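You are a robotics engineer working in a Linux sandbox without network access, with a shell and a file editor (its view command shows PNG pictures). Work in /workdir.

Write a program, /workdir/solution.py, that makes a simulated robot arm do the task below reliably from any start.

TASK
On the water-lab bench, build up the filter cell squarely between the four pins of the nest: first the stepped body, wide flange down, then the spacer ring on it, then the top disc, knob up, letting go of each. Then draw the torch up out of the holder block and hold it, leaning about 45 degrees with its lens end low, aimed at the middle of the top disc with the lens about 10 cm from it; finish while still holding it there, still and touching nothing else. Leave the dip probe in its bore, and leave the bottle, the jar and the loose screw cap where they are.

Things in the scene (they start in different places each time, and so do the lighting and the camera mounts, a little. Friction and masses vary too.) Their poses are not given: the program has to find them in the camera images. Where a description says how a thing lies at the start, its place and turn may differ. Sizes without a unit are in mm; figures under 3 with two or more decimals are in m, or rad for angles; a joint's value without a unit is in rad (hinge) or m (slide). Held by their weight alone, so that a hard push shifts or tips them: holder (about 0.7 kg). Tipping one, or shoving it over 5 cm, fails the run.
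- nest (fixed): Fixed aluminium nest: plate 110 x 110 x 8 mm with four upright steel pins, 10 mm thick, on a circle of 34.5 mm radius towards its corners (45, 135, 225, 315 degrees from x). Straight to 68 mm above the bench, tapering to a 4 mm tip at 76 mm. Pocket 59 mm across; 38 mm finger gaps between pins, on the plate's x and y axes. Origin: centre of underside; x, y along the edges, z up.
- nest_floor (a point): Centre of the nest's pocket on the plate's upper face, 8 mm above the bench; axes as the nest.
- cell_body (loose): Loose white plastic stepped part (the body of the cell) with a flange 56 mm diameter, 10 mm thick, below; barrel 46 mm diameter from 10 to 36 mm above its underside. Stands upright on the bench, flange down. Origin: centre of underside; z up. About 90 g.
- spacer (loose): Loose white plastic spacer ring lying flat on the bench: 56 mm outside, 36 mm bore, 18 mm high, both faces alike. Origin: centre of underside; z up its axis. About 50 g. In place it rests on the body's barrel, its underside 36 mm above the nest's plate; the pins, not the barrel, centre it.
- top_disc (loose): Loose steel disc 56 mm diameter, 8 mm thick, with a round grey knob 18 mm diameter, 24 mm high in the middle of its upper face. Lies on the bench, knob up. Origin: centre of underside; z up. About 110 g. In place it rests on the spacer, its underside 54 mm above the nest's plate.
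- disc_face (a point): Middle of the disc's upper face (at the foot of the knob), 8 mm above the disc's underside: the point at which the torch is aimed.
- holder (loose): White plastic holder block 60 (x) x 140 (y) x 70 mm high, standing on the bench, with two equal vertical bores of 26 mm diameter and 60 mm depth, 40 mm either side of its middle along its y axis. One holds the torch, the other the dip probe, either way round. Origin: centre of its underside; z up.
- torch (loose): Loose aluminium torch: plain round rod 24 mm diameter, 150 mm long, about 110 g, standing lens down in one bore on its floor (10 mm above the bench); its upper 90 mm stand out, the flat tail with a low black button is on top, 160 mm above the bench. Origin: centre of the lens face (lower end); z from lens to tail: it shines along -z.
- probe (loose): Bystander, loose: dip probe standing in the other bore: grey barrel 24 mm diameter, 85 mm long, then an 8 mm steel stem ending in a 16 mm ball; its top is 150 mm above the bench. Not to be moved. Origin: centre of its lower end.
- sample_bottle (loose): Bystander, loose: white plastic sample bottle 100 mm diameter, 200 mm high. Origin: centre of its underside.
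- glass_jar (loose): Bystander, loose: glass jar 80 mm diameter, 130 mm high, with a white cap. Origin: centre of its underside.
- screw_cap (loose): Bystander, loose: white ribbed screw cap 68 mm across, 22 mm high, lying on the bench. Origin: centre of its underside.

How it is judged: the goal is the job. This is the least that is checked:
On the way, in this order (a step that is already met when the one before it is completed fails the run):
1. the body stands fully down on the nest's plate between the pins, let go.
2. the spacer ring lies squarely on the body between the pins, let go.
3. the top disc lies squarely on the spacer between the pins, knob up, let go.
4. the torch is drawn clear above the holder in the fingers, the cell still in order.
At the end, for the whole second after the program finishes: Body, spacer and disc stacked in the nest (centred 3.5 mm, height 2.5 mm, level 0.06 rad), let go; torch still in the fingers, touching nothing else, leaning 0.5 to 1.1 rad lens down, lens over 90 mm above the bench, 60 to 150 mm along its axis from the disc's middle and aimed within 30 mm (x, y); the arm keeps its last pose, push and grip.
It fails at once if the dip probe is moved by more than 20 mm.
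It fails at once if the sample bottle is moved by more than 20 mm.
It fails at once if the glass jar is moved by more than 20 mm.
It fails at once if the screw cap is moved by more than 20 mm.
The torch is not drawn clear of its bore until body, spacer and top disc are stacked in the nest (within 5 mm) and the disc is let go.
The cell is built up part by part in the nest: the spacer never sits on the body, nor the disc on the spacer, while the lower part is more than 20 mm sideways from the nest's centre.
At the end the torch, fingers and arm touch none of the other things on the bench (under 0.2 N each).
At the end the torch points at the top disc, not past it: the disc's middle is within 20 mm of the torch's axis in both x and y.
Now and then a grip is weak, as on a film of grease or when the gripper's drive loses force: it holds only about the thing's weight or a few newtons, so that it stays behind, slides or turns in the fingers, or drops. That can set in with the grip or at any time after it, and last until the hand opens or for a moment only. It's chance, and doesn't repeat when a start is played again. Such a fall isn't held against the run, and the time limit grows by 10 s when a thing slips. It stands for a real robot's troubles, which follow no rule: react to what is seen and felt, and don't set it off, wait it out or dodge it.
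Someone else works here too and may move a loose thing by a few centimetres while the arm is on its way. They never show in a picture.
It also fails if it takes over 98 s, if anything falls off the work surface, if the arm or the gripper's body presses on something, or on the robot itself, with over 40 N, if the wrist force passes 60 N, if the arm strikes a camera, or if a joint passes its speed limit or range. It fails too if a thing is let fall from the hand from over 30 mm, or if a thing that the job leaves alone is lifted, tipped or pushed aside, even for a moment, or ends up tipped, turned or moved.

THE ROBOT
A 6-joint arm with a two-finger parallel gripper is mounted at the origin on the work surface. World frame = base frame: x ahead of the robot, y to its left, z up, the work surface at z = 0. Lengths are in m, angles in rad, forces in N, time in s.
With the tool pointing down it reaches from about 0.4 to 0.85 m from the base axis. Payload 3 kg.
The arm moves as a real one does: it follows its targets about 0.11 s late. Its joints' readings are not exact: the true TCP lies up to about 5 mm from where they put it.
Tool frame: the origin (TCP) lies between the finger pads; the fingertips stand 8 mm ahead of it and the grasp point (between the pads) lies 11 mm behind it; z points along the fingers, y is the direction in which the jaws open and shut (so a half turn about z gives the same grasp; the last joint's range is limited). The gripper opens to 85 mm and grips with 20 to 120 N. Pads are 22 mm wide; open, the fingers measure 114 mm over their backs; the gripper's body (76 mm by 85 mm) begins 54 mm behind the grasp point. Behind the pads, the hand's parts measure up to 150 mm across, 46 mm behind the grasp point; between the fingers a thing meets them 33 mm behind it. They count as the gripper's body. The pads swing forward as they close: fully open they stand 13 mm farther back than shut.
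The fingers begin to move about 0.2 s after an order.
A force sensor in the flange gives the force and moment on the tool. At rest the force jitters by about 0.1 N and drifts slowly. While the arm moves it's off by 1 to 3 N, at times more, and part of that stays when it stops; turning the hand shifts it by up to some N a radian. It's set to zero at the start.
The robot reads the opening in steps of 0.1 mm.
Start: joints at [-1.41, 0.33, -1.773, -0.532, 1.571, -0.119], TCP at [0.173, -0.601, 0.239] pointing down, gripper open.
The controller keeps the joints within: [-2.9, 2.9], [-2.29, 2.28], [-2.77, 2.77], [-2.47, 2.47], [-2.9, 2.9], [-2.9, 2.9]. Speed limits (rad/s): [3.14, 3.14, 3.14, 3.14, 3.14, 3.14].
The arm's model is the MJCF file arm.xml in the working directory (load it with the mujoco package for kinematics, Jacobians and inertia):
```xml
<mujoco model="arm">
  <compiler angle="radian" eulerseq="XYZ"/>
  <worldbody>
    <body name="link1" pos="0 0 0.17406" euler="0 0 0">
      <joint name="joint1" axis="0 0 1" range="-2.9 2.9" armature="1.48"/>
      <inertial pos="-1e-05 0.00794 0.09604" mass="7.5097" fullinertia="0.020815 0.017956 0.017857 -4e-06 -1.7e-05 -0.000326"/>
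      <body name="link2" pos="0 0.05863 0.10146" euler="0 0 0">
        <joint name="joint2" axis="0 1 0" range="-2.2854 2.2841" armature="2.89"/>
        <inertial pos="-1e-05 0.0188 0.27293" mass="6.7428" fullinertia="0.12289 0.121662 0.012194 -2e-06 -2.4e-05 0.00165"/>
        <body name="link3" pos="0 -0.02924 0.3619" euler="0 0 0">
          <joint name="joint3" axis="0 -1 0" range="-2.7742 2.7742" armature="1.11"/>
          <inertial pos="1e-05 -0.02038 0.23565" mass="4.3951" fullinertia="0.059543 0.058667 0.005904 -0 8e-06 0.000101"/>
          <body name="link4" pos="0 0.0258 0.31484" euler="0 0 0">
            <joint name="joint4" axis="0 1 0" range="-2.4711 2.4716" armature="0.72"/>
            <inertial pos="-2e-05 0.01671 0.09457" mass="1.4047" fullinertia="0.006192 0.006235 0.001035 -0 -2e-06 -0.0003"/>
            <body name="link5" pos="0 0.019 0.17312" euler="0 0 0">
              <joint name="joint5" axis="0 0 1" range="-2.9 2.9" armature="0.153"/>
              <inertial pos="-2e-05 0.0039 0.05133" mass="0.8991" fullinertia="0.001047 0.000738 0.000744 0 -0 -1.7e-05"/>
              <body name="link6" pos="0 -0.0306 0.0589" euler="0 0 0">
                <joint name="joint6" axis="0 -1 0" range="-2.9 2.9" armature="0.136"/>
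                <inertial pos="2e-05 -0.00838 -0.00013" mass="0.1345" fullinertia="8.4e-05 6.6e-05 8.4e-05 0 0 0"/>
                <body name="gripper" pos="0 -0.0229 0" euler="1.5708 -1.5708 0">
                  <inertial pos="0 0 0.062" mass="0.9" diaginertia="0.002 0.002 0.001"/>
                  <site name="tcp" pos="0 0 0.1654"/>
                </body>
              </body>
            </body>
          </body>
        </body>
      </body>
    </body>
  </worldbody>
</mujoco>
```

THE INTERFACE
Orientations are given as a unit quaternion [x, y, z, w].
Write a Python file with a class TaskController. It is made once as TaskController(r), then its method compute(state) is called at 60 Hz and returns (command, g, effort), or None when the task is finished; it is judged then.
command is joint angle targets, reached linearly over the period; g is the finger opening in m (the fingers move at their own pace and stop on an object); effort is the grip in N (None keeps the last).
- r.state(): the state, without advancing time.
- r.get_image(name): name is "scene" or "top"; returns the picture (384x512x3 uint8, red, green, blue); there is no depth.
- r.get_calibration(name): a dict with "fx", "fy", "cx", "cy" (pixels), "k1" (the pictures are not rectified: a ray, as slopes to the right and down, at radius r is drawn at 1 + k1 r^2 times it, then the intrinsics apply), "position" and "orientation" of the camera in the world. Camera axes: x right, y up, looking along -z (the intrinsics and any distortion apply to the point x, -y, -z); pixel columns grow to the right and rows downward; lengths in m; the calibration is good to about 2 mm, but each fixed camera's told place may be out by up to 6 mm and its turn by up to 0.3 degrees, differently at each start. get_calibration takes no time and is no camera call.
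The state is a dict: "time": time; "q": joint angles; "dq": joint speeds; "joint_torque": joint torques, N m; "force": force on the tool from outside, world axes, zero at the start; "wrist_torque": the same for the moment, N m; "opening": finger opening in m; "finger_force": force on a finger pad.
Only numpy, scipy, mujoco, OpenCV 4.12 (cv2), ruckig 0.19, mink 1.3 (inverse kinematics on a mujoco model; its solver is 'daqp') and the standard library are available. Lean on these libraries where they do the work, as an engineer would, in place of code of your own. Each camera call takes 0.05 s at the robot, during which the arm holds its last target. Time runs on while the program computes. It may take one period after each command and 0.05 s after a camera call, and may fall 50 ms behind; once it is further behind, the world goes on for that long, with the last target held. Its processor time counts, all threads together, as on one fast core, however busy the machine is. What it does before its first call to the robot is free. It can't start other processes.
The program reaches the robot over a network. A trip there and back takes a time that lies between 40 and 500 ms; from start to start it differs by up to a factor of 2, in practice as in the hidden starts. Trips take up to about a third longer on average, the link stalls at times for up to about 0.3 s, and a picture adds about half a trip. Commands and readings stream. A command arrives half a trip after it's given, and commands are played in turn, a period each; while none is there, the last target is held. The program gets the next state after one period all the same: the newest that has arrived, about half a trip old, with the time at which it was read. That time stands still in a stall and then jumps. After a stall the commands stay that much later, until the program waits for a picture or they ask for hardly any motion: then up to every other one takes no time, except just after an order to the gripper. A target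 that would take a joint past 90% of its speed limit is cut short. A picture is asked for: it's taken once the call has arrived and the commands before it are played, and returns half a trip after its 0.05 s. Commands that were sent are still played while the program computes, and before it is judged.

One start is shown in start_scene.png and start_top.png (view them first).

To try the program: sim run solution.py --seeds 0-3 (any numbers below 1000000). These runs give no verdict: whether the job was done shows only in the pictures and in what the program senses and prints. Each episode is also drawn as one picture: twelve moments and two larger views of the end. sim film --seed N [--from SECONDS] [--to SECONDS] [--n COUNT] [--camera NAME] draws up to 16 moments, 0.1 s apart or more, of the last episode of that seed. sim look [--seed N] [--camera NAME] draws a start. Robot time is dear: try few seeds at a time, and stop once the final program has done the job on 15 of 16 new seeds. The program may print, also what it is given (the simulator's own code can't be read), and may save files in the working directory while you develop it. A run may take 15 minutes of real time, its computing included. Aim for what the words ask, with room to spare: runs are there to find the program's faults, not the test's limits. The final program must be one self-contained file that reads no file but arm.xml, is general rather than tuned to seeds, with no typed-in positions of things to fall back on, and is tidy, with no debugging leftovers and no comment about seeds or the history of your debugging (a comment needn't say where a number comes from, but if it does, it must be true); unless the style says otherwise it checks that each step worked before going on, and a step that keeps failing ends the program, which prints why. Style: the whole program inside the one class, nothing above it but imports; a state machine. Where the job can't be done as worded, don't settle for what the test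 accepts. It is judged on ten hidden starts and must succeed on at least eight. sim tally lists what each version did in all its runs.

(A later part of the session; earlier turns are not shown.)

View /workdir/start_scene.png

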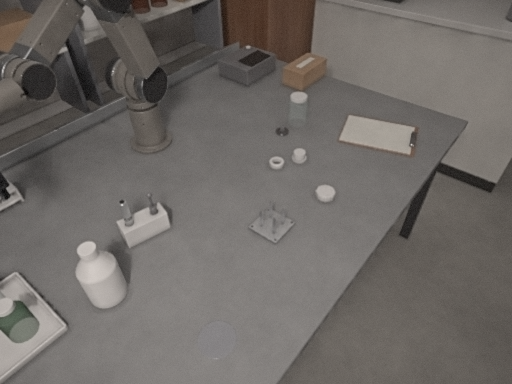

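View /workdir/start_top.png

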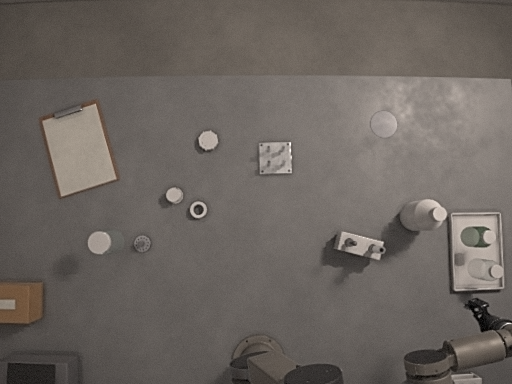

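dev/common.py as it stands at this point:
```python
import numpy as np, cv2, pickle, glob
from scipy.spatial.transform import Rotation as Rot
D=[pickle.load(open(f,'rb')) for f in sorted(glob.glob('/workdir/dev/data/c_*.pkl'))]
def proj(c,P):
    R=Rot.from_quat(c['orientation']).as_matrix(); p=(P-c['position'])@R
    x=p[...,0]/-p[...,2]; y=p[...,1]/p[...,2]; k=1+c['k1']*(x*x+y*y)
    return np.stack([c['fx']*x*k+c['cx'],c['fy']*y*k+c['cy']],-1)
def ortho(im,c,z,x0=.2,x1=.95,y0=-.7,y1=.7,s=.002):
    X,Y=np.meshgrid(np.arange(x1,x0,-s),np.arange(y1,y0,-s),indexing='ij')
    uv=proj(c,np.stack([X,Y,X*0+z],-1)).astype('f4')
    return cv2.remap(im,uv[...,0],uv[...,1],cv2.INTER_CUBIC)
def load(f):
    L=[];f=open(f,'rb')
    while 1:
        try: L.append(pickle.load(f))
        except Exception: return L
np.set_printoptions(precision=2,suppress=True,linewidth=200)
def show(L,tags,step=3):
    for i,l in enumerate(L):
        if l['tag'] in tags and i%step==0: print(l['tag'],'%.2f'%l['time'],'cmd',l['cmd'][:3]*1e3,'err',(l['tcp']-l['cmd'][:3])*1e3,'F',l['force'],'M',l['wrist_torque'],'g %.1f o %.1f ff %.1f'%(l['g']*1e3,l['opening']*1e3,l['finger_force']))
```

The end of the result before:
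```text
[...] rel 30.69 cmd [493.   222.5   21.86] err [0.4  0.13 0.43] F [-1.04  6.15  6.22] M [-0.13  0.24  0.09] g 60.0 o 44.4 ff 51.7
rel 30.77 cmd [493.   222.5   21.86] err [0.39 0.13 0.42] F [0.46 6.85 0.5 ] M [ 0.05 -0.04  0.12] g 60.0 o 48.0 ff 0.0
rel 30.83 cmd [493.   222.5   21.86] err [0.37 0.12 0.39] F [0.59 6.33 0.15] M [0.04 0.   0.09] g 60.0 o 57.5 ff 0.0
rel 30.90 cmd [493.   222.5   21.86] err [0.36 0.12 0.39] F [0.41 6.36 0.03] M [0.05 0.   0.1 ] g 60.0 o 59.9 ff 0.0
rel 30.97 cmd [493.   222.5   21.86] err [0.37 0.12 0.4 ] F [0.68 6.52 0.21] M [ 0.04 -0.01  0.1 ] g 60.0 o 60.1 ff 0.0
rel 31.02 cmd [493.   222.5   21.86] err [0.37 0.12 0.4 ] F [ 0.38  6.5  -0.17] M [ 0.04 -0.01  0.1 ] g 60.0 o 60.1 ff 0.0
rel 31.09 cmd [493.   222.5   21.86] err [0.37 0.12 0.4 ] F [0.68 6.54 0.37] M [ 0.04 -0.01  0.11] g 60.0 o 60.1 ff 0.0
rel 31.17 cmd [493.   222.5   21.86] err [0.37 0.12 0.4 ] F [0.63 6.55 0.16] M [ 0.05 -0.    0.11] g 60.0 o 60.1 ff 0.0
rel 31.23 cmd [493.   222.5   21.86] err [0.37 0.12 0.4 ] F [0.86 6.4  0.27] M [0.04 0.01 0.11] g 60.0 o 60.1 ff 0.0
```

```bash
cd /workdir; cat > solution.py <<'E'
import collections
import os
import types

import cv2
import mink
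import mujoco
import numpy as np
import ruckig
from scipy.spatial.transform import Rotation


class TaskController:
    """Stacks the filter cell in the nest, then aims the torch at its top disc.

    A state machine: each state is a generator that yields once per control period and
    returns the name of the next state.

        survey -> touch_nest -> look -> grasp -> carry -> insert -> release -> look ...
                                look -> grasp -> draw -> aim -> done

    A hand pose is [x, y, z, yaw, tilt] of the TCP; tilt 0 points straight down. Places are
    kept as the top camera sees them, and `shift`, felt at the nest's pins, takes them to the
    arm's frame.
    """

    DT = 1 / 60
    JOBS = ("body", "spacer", "disc", "torch")
    TRIES = 5

    PIN_XY = 0.0244         # a pin's offset along each of the nest's axes
    PIN_SPAN = 0.0588       # over two neighbouring pins
    PIN_TOP = 0.076
    PIN_TAPER = 0.008
    DISC_FACE = 0.070       # above the bench, in the finished cell
    TORCH_FOOT = 0.010      # the lens above the bench, in the holder
    AIM_RANGE = 0.105
    AIM_TILT = np.pi / 4

    TIP = 0.008             # shut fingertips ahead of the TCP
    SENSOR = 0.188          # force sensor behind the TCP
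    OPEN = 0.085
    EFFORT = 20.0           # low, so that a blocked part slides before the wrist is overloaded
    MARGIN = 0.025          # kept above things that are passed over

    # width: where gripped; gap: opening on the way in; tcp: TCP height for the grip;
    # slide: how far it can slide in the fingers; seat: its underside in the finished cell.
    GRIPS = {
        "body": types.SimpleNamespace(width=0.046, gap=0.076, tcp=0.026, slide=0.018, seat=0.008),
        "spacer": types.SimpleNamespace(width=0.056, gap=0.080, tcp=0.0095, slide=0.014, seat=0.044),
        "disc": types.SimpleNamespace(width=0.018, gap=0.050, tcp=0.0225, slide=0.019, seat=0.062),
        "torch": types.SimpleNamespace(width=0.024, gap=0.054, tcp=0.132, slide=0.036, seat=None),
    }

    # Upright cylinders around each thing: (offset along its y axis, radius, top).
    BULK = {
        "nest": [(0, 0.075, 0.008), (0, 0.040, 0.076)],
        "holder": [(y, r, top) for y in (-0.04, 0.04) for r, top in ((0.042, 0.07), (0.013, 0.15))],
        "torch": [(0, 0.013, 0.162)],
        "body": [(0, 0.028, 0.036)],
        "spacer": [(0, 0.028, 0.018)],
        "disc": [(0, 0.028, 0.008), (0, 0.009, 0.032)],
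        "cap": [(0, 0.034, 0.022)],
        "jar": [(0, 0.040, 0.130)],
        "bottle": [(0, 0.050, 0.165), (0, 0.026, 0.200)],
    }

    def __init__(self, r):
        cv2.setNumThreads(1)
        self.r = r
        folder = os.path.dirname(os.path.abspath(globals().get("__file__", "solution.py")))
        path = "arm.xml" if os.path.exists("arm.xml") else os.path.join(folder, "arm.xml")
        self.model = mujoco.MjModel.from_xml_path(path)
        self.data = mujoco.MjData(self.model)
        self.config = mink.Configuration(self.model)
        self.task = mink.FrameTask("tcp", "site", position_cost=1.0, orientation_cost=0.3)
        self.limits = [mink.ConfigurationLimit(self.model, min_distance_from_limits=0.02)]
        self.profiler = ruckig.Ruckig(1)
        self.shapes = self.make_shapes()

        self.places = {}
        self.shift = np.zeros(2)
        self.stacked = []
        self.tries = collections.Counter()
        self.wrenches = collections.deque(maxlen=8)
        self.zero = np.zeros(6)
        self.q = self.pose = self.tcp = self.state = None
        self.gap = self.OPEN
        self.hang = self.TIP
        self.unchecked = None
        self.scene_before = None
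        self.phase = "survey"
        self.activity = self.survey()

    # ------------------------------------------------------------------ state machine

    def compute(self, state):
        self.state = state
        self.wrenches.append(np.r_[state["force"], state["wrist_torque"]])
        site = self.kinematics(state["q"]).site("tcp")
        self.tcp = site.xpos.copy()
        if self.q is None:
            self.q = np.array(state["q"])
            self.pose = np.r_[self.tcp, np.arctan2(site.xmat[3], site.xmat[0]), 0.0]
        while self.phase not in ("done", "failed"):
            try:
                next(self.activity)
            except StopIteration as end:
                self.enter(end.value)
            else:
                self.q = self.solve(self.pose, self.q, 2)
                return self.q, self.gap, self.EFFORT
        return None

    def enter(self, phase):
        self.phase = phase
        if phase not in ("done", "failed"):
            self.activity = getattr(self, phase)()

    @property
    def job(self):
        return self.JOBS[len(self.stacked)]

    def report(self, text):
        print(f"{self.state['time']:5.1f} s  {text}")

    def retry(self, problem, phase):
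        """Names the state in which to try again, unless this job keeps going wrong."""
        self.tries[self.job] += 1
        if self.tries[self.job] >= self.TRIES:
            self.report(f"giving up: {problem}")
            return "failed"
        self.report(f"{problem}; trying again")
        return phase

    # ------------------------------------------------------------------ states

    def survey(self):
        """Finds everything on the bench while the arm is still out of the picture."""
        yield
        view = self.picture("top")
        self.places = {}
        for name in ("nest", "holder", "spacer", "cap", "jar", "bottle", "body", "disc"):
            place = self.find(view, name, (0.56, 0.0), (0.32, 0.64))
            if place is None:
                return self.retry(f"cannot see the {name}", "survey")
            self.places[name] = place
        if not self.find_torch(view):
            return self.retry("cannot see the torch", "survey")
        return "touch_nest"

    def touch_nest(self):
        """Feels where the nest is for the arm by closing lightly on two pairs of its pins."""
        sides = self.turns_of(self.places["nest"][2], np.pi / 2, self.spot("nest"))
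        first = min(sides, key=lambda yaw: abs(yaw + np.pi / 4 - self.bearing(self.spot("nest"))))
        yaws, steps = (first, first + np.pi / 2), []
        for yaw in yaws + yaws:
            along, across = self.axes(yaw)
            xy = self.spot("nest") + self.PIN_XY * along
            self.gap = self.OPEN
            yield from self.travel([*xy, self.PIN_TOP + 0.012, yaw, 0], margin=0.004)
            yield from self.settle(0.003)
            self.tare()
            down = [*xy, self.PIN_TOP - 0.021, yaw, 0]
            if (yield from self.move([down], 0.06, lambda: self.load[2] > 6)):
                yield from self.rise(self.PIN_TOP + 0.03)
                return self.retry("a finger landed on the nest", "touch_nest")
            middle = yield from self.pinch(across)
            steps.append(np.inf if middle is None else (middle - xy) @ across)
            if middle is not None:
                self.shift += steps[-1] * across
            # A pinch counts only if the pads were squarely on the pins, which the next one shows.
            if len(steps) > 1 and np.isfinite(steps[-2]) and abs(steps[-1]) < 0.009:
                self.report(f"nest felt {np.round(self.shift * 1000, 1)} mm from where it is seen")
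                return "look"
        yield from self.rise(self.PIN_TOP + 0.03)
        return self.retry("cannot feel the nest's pins", "touch_nest")

    def look(self):
        """From beside it, checks the part put down last and finds the next thing afresh."""
        name = self.job
        self.gap, self.hang = self.GRIPS[name].gap, self.TIP
        yield from self.travel(self.viewpoint([name, "nest"]))
        yield from self.settle(0.03)
        view = self.picture("top")
        self.scene_before = self.picture("scene")
        if self.unchecked:
            self.seen_in_nest(view, self.unchecked)
            self.unchecked = None
        for other in ("holder",) if name == "torch" else self.JOBS[len(self.stacked):3]:
            place = self.find(view, other, self.places[other][:2], 0.08)
            if place is not None:
                self.places[other] = place
            elif other in (name, "holder"):
                return self.retry(f"cannot see the {other}", "look")
        if name == "torch" and not self.find_torch(view):
            return self.retry("cannot see the torch", "look")
        return "grasp"

    def grasp(self):
        name, grip = self.job, self.GRIPS[self.job]
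        xy = self.spot(name)
        down = self.roomiest([[*xy, grip.tcp, yaw, 0] for yaw in self.turns_of(0, np.pi / 18, xy)],
                             grip.gap, name)
        above = np.r_[xy, self.BULK[name][-1][2] + 0.075, down[3:]]
        yield from self.travel(above)
        yield from self.settle(0.01)
        if self.has_moved(name):
            return self.retry(f"the {name} seems to have been moved", "look")
        self.tare()
        if (yield from self.move([down], 0.14, lambda: self.load[2] > 8)):
            yield from self.move([above])
            return self.retry(f"a finger landed on something beside the {name}", "look")
        yield from self.settle(0.001)
        yield from self.shut()
        if not self.holding():
            self.gap = grip.gap
            yield from self.wait(0.6)
            yield from self.move([above])
            return self.retry(f"the fingers missed the {name}", "look")
        self.hang = self.tcp[2] - (self.TORCH_FOOT if name == "torch" else 0.0)
        return "draw" if name == "torch" else "carry"

    def carry(self):
        xy, grip = self.spot("nest"), self.GRIPS[self.job]
        yaws = self.turns_of(self.places["nest"][2], np.pi / 2, xy)
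        yaw = self.roomiest([[*xy, grip.seat + self.hang, yaw, 0] for yaw in yaws],
                            grip.width + 0.012, "nest")[3]
        above = [*xy, self.PIN_TOP + self.hang + 0.008, yaw, 0]
        if (yield from self.travel(above, 0.35, lambda: not self.holding())):
            return "dropped"
        yield from self.settle(0.0015)
        return "insert"

    def insert(self):
        """Lowers the part between the pins, giving way sideways, until it is felt to stand."""
        name, grip = self.job, self.GRIPS[self.job]
        tips, seat = self.PIN_TOP + self.hang, grip.seat + self.hang
        self.tare()
        for z, speed in ((tips + 0.002, 0.015), (tips - self.PIN_TAPER, 0.008),
                         (seat + 0.003, 0.030), (seat - 0.005, 0.004)):
            stopped = yield from self.lower(z, speed)
            if stopped:
                break
        if not self.holding():
            return "dropped"
        short = self.tcp[2] - seat
        self.report(f"{name} stopped {short * 1000:.1f} mm above its seat")
        if stopped and short < grip.slide and self.tcp[2] < tips - 0.003:
            return "release"
        contact = self.contact_point()
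        yield from self.move([np.r_[self.pose[:2], tips + 0.006, self.pose[3:]]], 0.05)
        if stopped:
            self.pose[:2] -= 0.003 * contact / np.linalg.norm(contact)
        yield from self.settle(0.001)
        return self.retry(f"the {name} does not go down to its seat", "insert")

    def release(self):
        name = self.job
        self.gap = self.GRIPS[name].width + 0.014
        yield from self.wait(1.5, lambda: self.state["opening"] > self.gap - 0.005)
        yield from self.move([np.r_[self.pose[:2], self.PIN_TOP + 0.042, self.pose[3:]]], 0.15)
        self.stacked.append(name)
        self.unchecked = name
        del self.places[name]
        return "look"

    def dropped(self):
        name = self.job
        if name != "torch":
            self.places[name][:2] = self.tcp[:2] - self.shift
        self.gap = self.GRIPS[name].gap
        yield from self.wait(0.5)
        return self.retry(f"the {name} slipped from the fingers", "look")

    def draw(self):
        """Pulls the torch straight up, slowly while it is in its bore."""
        def lost():
            return not self.holding()

        self.tare()
        for height, speed in ((0.075, 0.05), (0.150 + self.MARGIN + 0.03, 0.25)):
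            up = np.r_[self.pose[:2], height + self.hang, self.pose[3:]]
            if (yield from self.move([up], speed, lost)):
                return "dropped"
        return "aim"

    def aim(self):
        goal = self.aiming_pose()
        over = np.r_[goal[:2], max(self.pose[2], goal[2] + 0.05), goal[3:]]
        if (yield from self.move([over, goal], 0.3, lambda: not self.holding())):
            return "dropped"
        yield from self.settle(0.001)
        self.picture("top")
        self.picture("scene")
        yield
        if not self.holding():
            return "dropped"
        self.report("the cell is built and the torch is aimed")
        return "done"

    # ------------------------------------------------------------------ touch

    def tare(self):
        self.zero = np.mean(self.wrenches, axis=0)

    @property
    def load(self):
        """Force and moment on the tool since the last tare."""
        return (self.wrenches[-1] + self.wrenches[-2]) / 2 - self.zero

    def contact_point(self):
        """Where the held part's underside is being pressed, sideways from the TCP."""
        fx, fy, fz, mx, my, _ = self.load
        depth = self.SENSOR + self.hang
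        return np.array([-depth * fx - my, mx - depth * fy]) / max(fz, 1.0)

    def holding(self):
        return -0.005 < self.state["opening"] - self.GRIPS[self.job].width < 0.005

    def shut(self):
        self.gap = 0.0
        yield from self.wait(1.5, lambda: self.state["finger_force"] > 0.7 * self.EFFORT)
        yield from self.wait(0.1)

    def pinch(self, across):
        """Closes slowly until a finger meets a pin; returns the middle of the pin pair."""
        yield from self.settle(0.002)
        self.tare()
        middle = None
        for _ in range(round(4 / self.DT)):
            opening, push = self.state["opening"], self.load[:2] @ across
            if self.state["finger_force"] > 0.8 and abs(push) > 1 or opening < self.PIN_SPAN:
                if self.state["finger_force"] > 0:
                    middle = self.tcp[:2] + np.sign(push) * (opening - self.PIN_SPAN) / 2 * across
                break
            self.gap = max(self.gap - 0.013 * self.DT, opening - 0.005)
            yield
        self.gap = self.OPEN
        yield from self.wait(1.0, lambda: self.state["opening"] > min(opening + 0.004, 0.083))
        return middle

    def lower(self, z, speed):
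        """Goes down to z and away from sideways forces; True if stopped from below."""
        pressed = 0
        for _ in range(round(8 / self.DT)):
            if not self.holding():
                return True
            side, up = self.load[:2], self.load[2]
            size = np.linalg.norm(side)
            if size > 2:
                self.pose[:2] += side / size * min(0.0008 * (size - 2), 0.004) * self.DT
            pressed = pressed + 1 if up > 2.5 and size < 2 + 0.3 * up else 0
            if pressed > 10:
                return True
            if up > 12:
                self.pose[2] += 0.003 * self.DT
            # The lead over the arm is bounded, which also stops the descent if the link stalls.
            elif up < 2.5 and size < 6 and self.tcp[2] - self.pose[2] < 0.001 + 0.3 * speed:
                self.pose[2] = max(self.pose[2] - speed * self.DT, z)
                if self.pose[2] == z:
                    return False
            yield
        return True

    # ------------------------------------------------------------------ motion

    def kinematics(self, q):
        self.data.qpos[:] = q
        mujoco.mj_kinematics(self.model, self.data)
        return self.data

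    @staticmethod
    def rotation(pose):
        return Rotation.from_euler("ZX", [pose[3], np.pi + pose[4]]).as_matrix()

    @staticmethod
    def axes(yaw):
        return np.array([[np.cos(yaw), np.sin(yaw)], [-np.sin(yaw), np.cos(yaw)]])

    @staticmethod
    def bearing(xy):
        return np.arctan2(xy[1], xy[0])

    def solve(self, pose, q, rounds):
        turn = mink.SO3.from_matrix(self.rotation(pose))
        self.task.set_target(mink.SE3.from_rotation_and_translation(turn, np.array(pose[:3])))
        self.config.update(q)
        for _ in range(rounds):
            step = mink.solve_ik(self.config, [self.task], 1.0, "daqp", 1e-4, limits=self.limits)
            self.config.integrate_inplace(step, 1.0)
        return self.config.q

    def wait(self, seconds, until=lambda: False):
        for _ in range(round(seconds / self.DT)):
            if until():
                return
            yield

    def settle(self, tolerance):
        yield from self.wait(1.5, lambda: np.linalg.norm(self.tcp - self.pose[:3]) < tolerance)

    def move(self, poses, speed=0.45, stop=lambda: False):
        """Goes through the poses in straight legs with rounded corners; True if stopped."""
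        origin, legs, start, end = self.pose.copy(), [], 0.0, 0.0
        for leg in np.diff([origin, *poses], axis=0):
            length, angle = np.linalg.norm(leg[:3]) + 1e-6, np.abs(leg[3:]).sum() + 1e-6
            if length < 1e-4 and angle < 1e-3:
                continue
            limits, profile = ruckig.InputParameter(1), ruckig.Trajectory(1)
            limits.target_position = [1.0]
            limits.max_velocity = [min(speed / length, 1.5 / angle)]
            limits.max_acceleration = [min(1.4 / length, 5.0 / angle)]
            limits.max_jerk = [8 * limits.max_acceleration[0]]
            self.profiler.calculate(limits, profile)
            legs.append((start, leg, profile))
            end = max(end, start + profile.duration)
            start = max(start, end - 0.2)
        clock, rate, stopped = 0.0, 1.0, False
        while clock < end and rate > 0:
            stopped = stopped or stop()
            rate -= stopped * self.DT * 1.5 / speed
            clock += max(rate, 0) * self.DT
            self.pose = origin + sum(leg * profile.at_time(np.clip(clock - t, 0, profile.duration))[0][0]
                                     for t, leg, profile in legs)
            yield
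        return stopped

    def rise(self, z):
        yield from self.move([np.r_[self.pose[:2], z, self.pose[3:]]])

    def travel(self, goal, speed=0.45, stop=lambda: False, margin=MARGIN):
        """Goes up, across over whatever lies on the way, and down to the goal."""
        here, goal = self.pose, np.array(goal, float)
        way = np.linspace(here[:2], goal[:2], 30)
        z = max(self.top_near(way) + self.hang + margin, min(here[2], goal[2]))
        return (yield from self.move([np.r_[here[:2], max(z, here[2]), here[3:]],
                                      np.r_[goal[:2], max(z, goal[2]), goal[3:]], goal], speed, stop))

    # ------------------------------------------------------------------ planning

    def spot(self, name):
        return self.places[name][:2] + self.shift

    def obstacles(self, without=None):
        """Rows of x, y, radius, top."""
        rows = [[*(self.spot(name) + y * self.axes(place[2])[1]), radius, top]
                for name, place in self.places.items() if name != without
                for y, radius, top in self.BULK[name]]
        if "disc" in self.stacked:
            rows.append([*self.spot("nest"), 0.009, self.DISC_FACE + 0.024])
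        return np.array(rows)

    def top_near(self, way):
        """The highest thing that the hand would pass over at these places."""
        things = self.obstacles()
        distance = np.linalg.norm(way[:, None] - things[:, :2], axis=2).min(axis=0) - things[:, 2]
        under_fingers = things[distance < 0.07, 3].max(initial=0.0)
        under_knuckles = things[distance < 0.10, 3].max(initial=0.0) - 0.03
        return max(under_fingers, under_knuckles)

    def turns_of(self, yaw, step, xy):
        """The yaws, whole steps from the given one, that the last joint can reach at xy."""
        yaws = yaw + step * np.arange(-round(7 / step), round(7 / step))
        return yaws[np.abs(yaws - self.bearing(xy)) < 2.4]

    def room(self, pose, gap, without):
        """Least distance between the hand, taken as a set of balls, and the things."""
        balls = [(0, 0, -0.10, 0.052)]
        for side in (-1, 1):
            balls += [(0, side * (gap / 2 + 0.005), z, 0.016) for z in (-0.004, -0.025)]
            balls += [(0, side * (gap / 4 + 0.032), -0.060, 0.024)]
        balls, things = np.array(balls), self.obstacles(without)
        centres = pose[:3] + balls[:, :3] @ self.rotation(pose).T
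        beside = np.linalg.norm(centres[:, None, :2] - things[:, :2], axis=2) - things[:, 2]
        above = centres[:, None, 2] - things[:, 3]
        return (np.hypot(beside.clip(0), above.clip(0)) - balls[:, 3:]).min()

    def roomiest(self, poses, gap, without):
        """The pose that leaves the hand room, with the least turn among those that do."""
        return max(np.array(poses, float), key=lambda pose: min(self.room(pose, gap, without), 0.035)
                   - 0.004 * abs(pose[3] - self.pose[3]))

    def hides(self, pose, points):
        """Whether the arm at this pose stands between the top camera and any of the points."""
        data = self.kinematics(self.solve(pose, self.q, 5))
        joints = np.vstack([data.xpos[2:], data.site("tcp").xpos])
        radii = (0.10, 0.09, 0.06, 0.05, 0.05, 0.07)
        camera = self.r.get_calibration("top")["position"]
        rays = points - camera
        rays /= np.linalg.norm(rays, axis=1)[:, None]
        for a, b, radius in zip(joints, joints[1:], radii):
            balls = np.linspace(a, b, 8) - camera
            if np.linalg.norm(np.cross(balls[:, None], rays), axis=2).min() < radius + 0.03:
                return True
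        return False

    def viewpoint(self, names):
        """A hand pose near the first of these things from which the top camera sees them all."""
        points = np.array([[*self.spot(name), 0.16 if name == "torch" else 0.03] for name in names])
        if "torch" in names:
            points = np.vstack([points, [*self.spot("holder"), 0.07]])
        target, poses = points[0, :2], []
        for radius in (0.42, np.clip(np.linalg.norm(target), 0.45, 0.7)):
            for angle in self.bearing(target) + np.arange(-0.9, 0.91, 0.06):
                xy = radius * self.axes(angle)[0]
                z = max(self.top_near(np.linspace(xy, target, 8)) + self.TIP + self.MARGIN, 0.12)
                poses.append(np.r_[xy, z, np.clip(self.pose[3], angle - 1.8, angle + 1.8), 0])
        poses.sort(key=lambda pose: np.linalg.norm(pose[:3] - self.pose[:3])
                   + 2 * np.linalg.norm(pose[:3] - [*target, 0.1]))
        return next((pose for pose in poses if not self.hides(pose, points)), poses[-1])

    def aiming_pose(self):
        """A pose that aims the torch from one side, with room and with the elbow half bent."""
        face = np.r_[self.spot("nest"), self.DISC_FACE]
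        best, least = None, np.inf
        for side in (1, -1):
            for swing in np.arange(-0.5, 0.8, 0.25):
                heading = self.bearing(face) + side * (np.pi / 2 + swing)
                for sense in (1, -1):
                    yaw = (heading - sense * np.pi / 2 + np.pi) % (2 * np.pi) - np.pi
                    pose = np.r_[face, yaw, sense * self.AIM_TILT]
                    pose[:3] -= (self.AIM_RANGE + self.hang) * self.rotation(pose)[:, 2]
                    if abs(yaw - self.bearing(pose)) > 2.2:
                        continue
                    q = self.solve(pose, self.solve((pose + self.pose) / 2, self.q, 3), 6)
                    miss = np.linalg.norm(self.kinematics(q).site("tcp").xpos - pose[:3])
                    cost = (abs(q[2] + 1.6) + 0.2 * np.abs(q - self.q).sum() + 1000 * miss
                            + 50 * max(0.05 - self.room(pose, 0.024, "torch"), 0))
                    if cost < least:
                        best, least = pose, cost
        return best

    # ------------------------------------------------------------------ vision

    def make_shapes(self):
        """What each thing looks like from above.

        A shape is a list of layers (height, points, marks). A mark is the direction in which
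        an edge gets brighter (first two columns) or a dark or bright dot (third column).
        """
        def circle(count):
            angles = np.arange(count) * 2 * np.pi / count
            return np.c_[np.cos(angles), np.sin(angles)]

        def rim(z, radius, bright_inside=1):
            return z, radius * circle(24), np.c_[-bright_inside * circle(24), np.zeros(24)]

        def dots(z, points, dark):
            return z, points, np.outer(dark, [0, 0, 1])

        def oblong(z, half):
            points, marks = [], []
            for axis in (0, 1):
                for side in (-1, 1):
                    for t in np.linspace(-0.85, 0.85, round(half[1 - axis] / 0.009)):
                        points.append(np.roll([side, t], axis) * half)
                        marks.append([*np.roll([-side, 0], axis), 0])
            return z, np.array(points), np.array(marks)

        def shape(layers, least, period=0.0, turns=1, step=0.002):
            yaws = np.arange(turns) * period / turns
            return types.SimpleNamespace(layers=layers, least=least, yaws=yaws, step=step)

        screws = 0.046 * np.array([[1, 1], [1, -1], [-1, 1], [-1, -1]])
        return {
            "nest": shape([dots(0.008, screws, [1] * 4), oblong(0.008, (0.0545, 0.0545))],
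                          0.65, np.pi / 2, 18, 0.003),
            "holder": shape([oblong(0.07, (0.03, 0.07))], 0.55, np.pi, 45, 0.003),
            "torch": shape([rim(0.161, 0.006, -1)], 0.7),
            "body": shape([rim(0.036, 0.023)], 0.75),
            "spacer": shape([rim(0.018, 0.0277), rim(0.018, 0.0175, -1)], 0.75),
            "disc": shape([dots(0.008, 0.02 * circle(24), [1, -1] * 12)], 0.35, np.pi / 6, 6),
            "cap": shape([rim(0.022, 0.0327)], 0.7),
            "jar": shape([rim(0.13, 0.0345)], 0.65),
            "bottle": shape([rim(0.2, 0.022), rim(0.135, 0.05)], 0.45),
        }

    def picture(self, camera):
        grey = self.r.get_image(camera).astype(np.float32).mean(axis=2)
        return grey, self.r.get_calibration(camera)

    @staticmethod
    def project(cal, points):
        p = (points - cal["position"]) @ Rotation.from_quat(cal["orientation"]).as_matrix()
        x, y = p[..., 0] / -p[..., 2], p[..., 1] / p[..., 2]
        k = 1 + cal["k1"] * (x * x + y * y)
        return np.stack([cal["fx"] * x * k + cal["cx"], cal["fy"] * y * k + cal["cy"]], axis=-1)

    def plan_view(self, view, centre, z, cells, step):
        """The picture redrawn on a level grid at height z; rows run along x."""
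        x, y = np.meshgrid(*(centre[i] + step * np.arange(-cells[i], cells[i] + 1) for i in (0, 1)),
                           indexing="ij")
        pixels = self.project(view[1], np.stack([x, y, np.full_like(x, z)], axis=-1))
        return cv2.remap(view[0], pixels.astype(np.float32), None, cv2.INTER_CUBIC,
                         borderMode=cv2.BORDER_REPLICATE)

    @staticmethod
    def features(plan, step, knee):
        """Edge directions and dark dots, levelled off above a contrast of `knee`."""
        fine, wide, level = (cv2.GaussianBlur(plan, (0, 0), s / step) for s in (0.0012, 0.0035, 0.006))
        gx, gy = (g * (0.003 / step) / (level + 10) for g in np.gradient(fine))
        dot = 2 * (wide - fine) / (level + 10)
        size = np.sqrt(gx * gx + gy * gy + knee * knee)
        return gx / size, gy / size, dot / np.sqrt(dot * dot + knee * knee)

    def match(self, view, layers, centre, reach, step, yaws, knee=0.08, lift=0.0, count=1):
        """The best places (x, y, yaw) for a shape within reach of centre, with their scores."""
        cells = np.round(np.broadcast_to(reach, 2) / step).astype(int)
        pad = int(max(np.linalg.norm(points, axis=1).max() for _, points, _ in layers) / step) + 3
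        rows, columns = 2 * cells + 1
        maps = {z: self.features(self.plan_view(view, centre, z + lift, cells + pad, step), step, knee)
                for z in {layer[0] for layer in layers}}
        scores = np.zeros((len(yaws), rows, columns), np.float32)
        for score, yaw in zip(scores, yaws):
            for z, points, marks in layers:
                offsets = np.round(points @ self.axes(yaw) / step).astype(int) + pad
                weights = np.c_[marks[:, :2] @ self.axes(yaw), marks[:, 2]] / len(points) / len(layers)
                for (i, j), mark in zip(offsets, weights.tolist()):
                    for weight, feature in zip(mark, maps[z]):
                        if weight:
                            score += weight * feature[i:i + rows, j:j + columns]
        best, found = scores.max(axis=0), []
        for _ in range(count):
            i, j = np.unravel_index(best.argmax(), best.shape)
            xy = centre + step * (np.array([i, j]) - cells)
            found.append((np.r_[xy, yaws[scores[:, i, j].argmax()]], float(best[i, j])))
            cv2.circle(best, (int(j), int(i)), round(0.02 / step), -1, -1)
        return found

    def covered(self, view, name, place):
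        """Whether this place shows, in the picture, as part of another known thing."""
        camera = view[1]["position"]
        ray = np.r_[place[:2], self.shapes[name].layers[0][0]] - camera
        for other, at in self.places.items():
            if other == name or {name, other} == {"holder", "torch"}:
                continue
            for y, radius, top in self.BULK[other]:
                sight = camera[:2] + np.outer((np.linspace(0, top, 6) - camera[2]) / ray[2], ray[:2])
                if np.linalg.norm(sight - at[:2] - y * self.axes(at[2])[1], axis=1).min() < min(radius, 0.05):
                    return True
        return False

    def refine(self, view, name, place, lift=0.0):
        shape = self.shapes[name]
        yaws = place[2] + (np.linspace(-0.06, 0.06, 9) if len(shape.yaws) > 1 else np.zeros(1))
        return self.match(view, shape.layers, place[:2], 0.004, 0.0005, yaws, 0.4, lift)[0]

    def find(self, view, name, centre, reach):
        shape = self.shapes[name]
        for place, score in self.match(view, shape.layers, centre, reach, shape.step, shape.yaws, count=5):
            if score > shape.least and not self.covered(view, name, place):
                return self.refine(view, name, place)[0]
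        return None

    def find_torch(self, view):
        """Tells the torch from the probe by the black button above one of the two bores."""
        holder, shape = self.places["holder"], self.shapes["torch"]
        bores = [holder[:2] + y * self.axes(holder[2])[1] for y in (-0.04, 0.04)]
        place, score = max((self.match(view, shape.layers, bore, 0.008, 0.0005, shape.yaws, 0.2)[0]
                            for bore in bores), key=lambda found: found[1])
        if score > shape.least:
            self.places["torch"] = place
        return score > shape.least

    def seen_in_nest(self, view, name):
        shape = self.shapes[name]
        place, score = self.match(view, shape.layers, self.places["nest"][:2], 0.01, 0.001,
                                  shape.yaws, lift=self.GRIPS[name].seat)[0]
        self.report(f"{name} in nest {np.round((place - self.places['nest'])[:2] * 1000, 1)} {score:.2f}")

    def has_moved(self, name):
        """Compares the side camera's view of the thing with the one taken when it was found."""
        thing = "holder" if name == "torch" else name
        z = 0.07 if name == "torch" else self.BULK[name][0][2] / 2
        patches = []
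        for view in (self.scene_before, self.picture("scene")):
            plan = np.log(self.plan_view(view, self.spot(thing), z, (20, 20), 0.002) + 10)
            patches.append(cv2.GaussianBlur(plan, (0, 0), 1.2) - cv2.GaussianBlur(plan, (0, 0), 6))
        alike = cv2.matchTemplate(*patches, cv2.TM_CCOEFF_NORMED)[0, 0]
        self.report(f"alike {alike:.2f}")
        return alike < 0.6
E
cat > dev/t3.py <<'E'
from common import *; import sys,time,os
os.chdir('/workdir'); sys.path.insert(0,'/workdir'); from solution import TaskController as T
for k,d in enumerate(D):
    c=T(None); view=(d['im']['top'][1].astype('f4').mean(2),d['cal']['top']); out=''; t=time.time()
    for name in ("nest", "holder", "spacer", "cap", "jar", "bottle", "body", "disc"):
        sh=c.shapes[name]
        P=[(p,s) for p,s in c.match(view,sh.layers,(.56,0),(.32,.64),sh.step,sh.yaws,count=6) if not c.covered(view,name,p)]
        c.places[name]=c.refine(view,name,P[0][0])[0]
        out+='%s %.2f/%.2f '%(name[:4],P[0][1],P[1][1] if len(P)>1 else 0)
    h=c.places['holder']; sh=c.shapes['torch']
    B=[(c.match(view,sh.layers,b,.008,.0005,[0],.2)[0],b) for b in [h[:2]+y*c.axes(h[2])[1] for y in (-.04,.04)]]
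    B.sort(key=lambda x:-x[0][1])
    print(k,out,'torch %.2f/%.2f'%(B[0][0][1],B[1][0][1]),(B[0][0][0][:2]-B[0][1])*1e3,c.places['bottle'][:2],'%.2f'%(time.time()-t))
E
cd dev; OMP_NUM_THREADS=1 python t3.py
```

```text
0 nest 0.94/0.46 hold 0.87/0.59 spac 0.98/0.52 cap 0.92/0.41 jar 0.96/0.46 bott 0.71/0.42 body 0.95/0.00 disc 0.74/0.39  torch 0.96/0.48 [ 1. -1.] [ 0.43 -0.49] 0.52
1 nest 0.91/0.48 hold 0.66/0.54 spac 0.98/0.56 cap 0.95/0.46 jar 0.96/0.48 bott 0.77/0.37 body 0.92/0.45 disc 0.68/0.38  torch 0.95/0.42 [1.  0.5] [ 0.48 -0.48] 0.52
2 nest 0.85/0.53 hold 0.85/0.62 spac 0.98/0.53 cap 0.96/0.44 jar 0.96/0.51 bott 0.78/0.38 body 0.95/0.47 disc 0.58/0.38  torch 0.93/0.54 [-0.5 -0.5] [ 0.39 -0.48] 0.53
3 nest 0.91/0.48 hold 0.89/0.61 spac 0.97/0.32 cap 0.93/0.41 jar 0.95/0.43 bott 0.70/0.44 body 0.94/0.46 disc 0.75/0.41  torch 0.93/0.54 [ 0.  -0.5] [ 0.4  -0.56] 0.52
4 nest 0.93/0.45 hold 0.79/0.65 spac 0.98/0.51 cap 0.93/0.42 jar 0.95/0.47 bott 0.74/0.42 body 0.94/0.47 disc 0.74/0.36  torch 0.94/0.54 [-1.  0.] [ 0.46 -0.52] 0.52
5 nest 0.90/0.45 hold 0.91/0.67 spac 0.98/0.53 cap 0.93/0.43 jar 0.97/0.47 bott 0.78/0.42 body 0.94/0.46 disc 0.72/0.41  torch 0.92/0.48 [ 0. -2.] [ 0.46 -0.53] 0.49
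6 nest 0.95/0.45 hold 0.89/0.57 spac 0.98/0.38 cap 0.93/0.43 jar 0.94/0.00 bott 0.42/0.39 body 0.93/0.43 disc 0.50/0.36  torch 0.96/0.49 [ 1.  -0.5] [ 0.39 -0.49] 0.45
7 nest 0.75/0.43 hold 0.83/0.55 spac 0.97/0.54 cap 0.91/0.43 jar 0.94/0.39 bott 0.64/0.40 body 0.89/0.44 disc 0.72/0.36  torch 0.93/0.56 [1.  0.5] [ 0.41 -0.52] 0.42
8 nest 0.94/0.43 hold 0.87/0.62 spac 0.97/0.56 cap 0.95/0.43 jar 0.90/0.39 bott 0.60/0.38 body 0.91/0.50 disc 0.71/0.34  torch 0.96/0.40 [ 1.5 -1.5] [ 0.45 -0.55] 0.49
9 nest 0.90/0.47 hold 0.84/0.62 spac 0.97/0.53 cap 0.93/0.44 jar 0.96/0.47 bott 0.77/0.41 body 0.92/0.44 disc 0.70/0.41  torch 0.96/0.28 [0.5 0.5] [ 0.38 -0.48] 0.48
10 nest 0.93/0.48 hold 0.89/0.64 spac 0.97/0.50 cap 0.94/0.43 jar 0.96/0.46 bott 0.69/0.37 body 0.92/0.45 disc 0.57/0.34  torch 0.93/0.52 [ 0.5 -0.5] [ 0.4 -0.5] 0.46
11 nest 0.87/0.43 hold 0.90/0.61 spac 0.97/0.35 cap 0.93/0.44 jar 0.93/0.00 bott 0.49/0.35 body 0.93/0.00 disc 0.79/0.39  torch 0.92/0.63 [1. 0.] [ 0.4  -0.56] 0.45
12 nest 0.94/0.46 hold 0.90/0.59 spac 0.98/0.52 cap 0.92/0.46 jar 0.91/0.43 bott 0.55/0.44 body 0.90/0.48 disc 0.67/0.35  torch 0.95/0.55 [-0.5  0. ] [ 0.47 -0.53] 0.42
13 nest 0.94/0.47 hold 0.95/0.66 spac 0.97/0.52 cap 0.94/0.47 jar 0.92/0.00 bott 0.69/0.41 body 0.92/0.46 disc 0.67/0.36  torch 0.94/0.53 [ 0.5 -0.5] [ 0.42 -0.55] 0.42
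14 nest 0.86/0.47 hold 0.90/0.63 spac 0.96/0.56 cap 0.92/0.42 jar 0.96/0.44 bott 0.71/0.43 body 0.92/0.51 disc 0.68/0.37  torch 0.93/0.36 [-0.5  0.5] [ 0.46 -0.53] 0.43
15 nest 0.92/0.45 hold 0.89/0.63 spac 0.97/0.47 cap 0.94/0.45 jar 0.94/0.39 bott 0.66/0.40 body 0.89/0.48 disc 0.74/0.39  torch 0.96/0.83 [0.  0.5] [ 0.5  -0.48] 0.46
16 nest 0.68/0.47 hold 0.87/0.59 spac 0.97/0.53 cap 0.94/0.43 jar 0.95/0.45 bott 0.71/0.35 body 0.90/0.46 disc 0.65/0.40  torch 0.94/0.32 [1. 0.] [ 0.35 -0.51] 0.42
17 nest 0.86/0.43 hold 0.87/0.59 spac 0.97/0.47 cap 0.95/0.43 jar 0.93/0.00 bott 0.56/0.43 body 0.88/0.45 disc 0.67/0.34  torch 0.97/0.72 [0.  0.5] [ 0.42 -0.52] 0.40
18 nest 0.89/0.48 hold 0.83/0.54 spac 0.98/0.60 cap 0.95/0.43 jar 0.96/0.41 bott 0.73/0.42 body 0.89/0.43 disc 0.64/0.33  torch 0.94/0.40 [ 2.  -1.5] [ 0.42 -0.47] 0.42
19 nest 0.96/0.46 hold 0.92/0.61 spac 0.98/0.60 cap 0.95/0.44 jar 0.92/0.47 bott 0.68/0.41 body 0.89/0.43 disc 0.62/0.33  torch 0.97/0.69 [0. 1.] [ 0.42 -0.54] 0.42
20 nest 0.85/0.50 hold 0.83/0.61 spac 0.97/0.33 cap 0.90/0.42 jar 0.93/0.45 bott 0.68/0.42 body 0.92/0.46 disc 0.60/0.45  torch 0.92/0.44 [0. 0.] [ 0.48 -0.56] 0.43
21 nest 0.91/0.42 hold 0.87/0.63 spac 0.97/0.54 cap 0.93/0.45 jar 0.94/0.00 bott 0.63/0.42 body 0.91/0.46 disc 0.66/0.38  torch 0.89/0.52 [1.5 0.5] [ 0.41 -0.54] 0.50
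22 nest 0.61/0.57 hold 0.87/0.65 spac 0.98/0.54 cap 0.93/0.45 jar 0.97/0.49 bott 0.77/0.42 body 0.95/0.51 disc 0.73/0.36  torch 0.93/0.55 [0.  0.5] [ 0.43 -0.55] 0.45
23 nest 0.81/0.48 hold 0.92/0.59 spac 0.98/0.49 cap 0.95/0.42 jar 0.95/0.00 bott 0.71/0.43 body 0.92/0.47 disc 0.66/0.38  torch 0.96/0.58 [-1.  -0.5] [ 0.45 -0.52] 0.46
```

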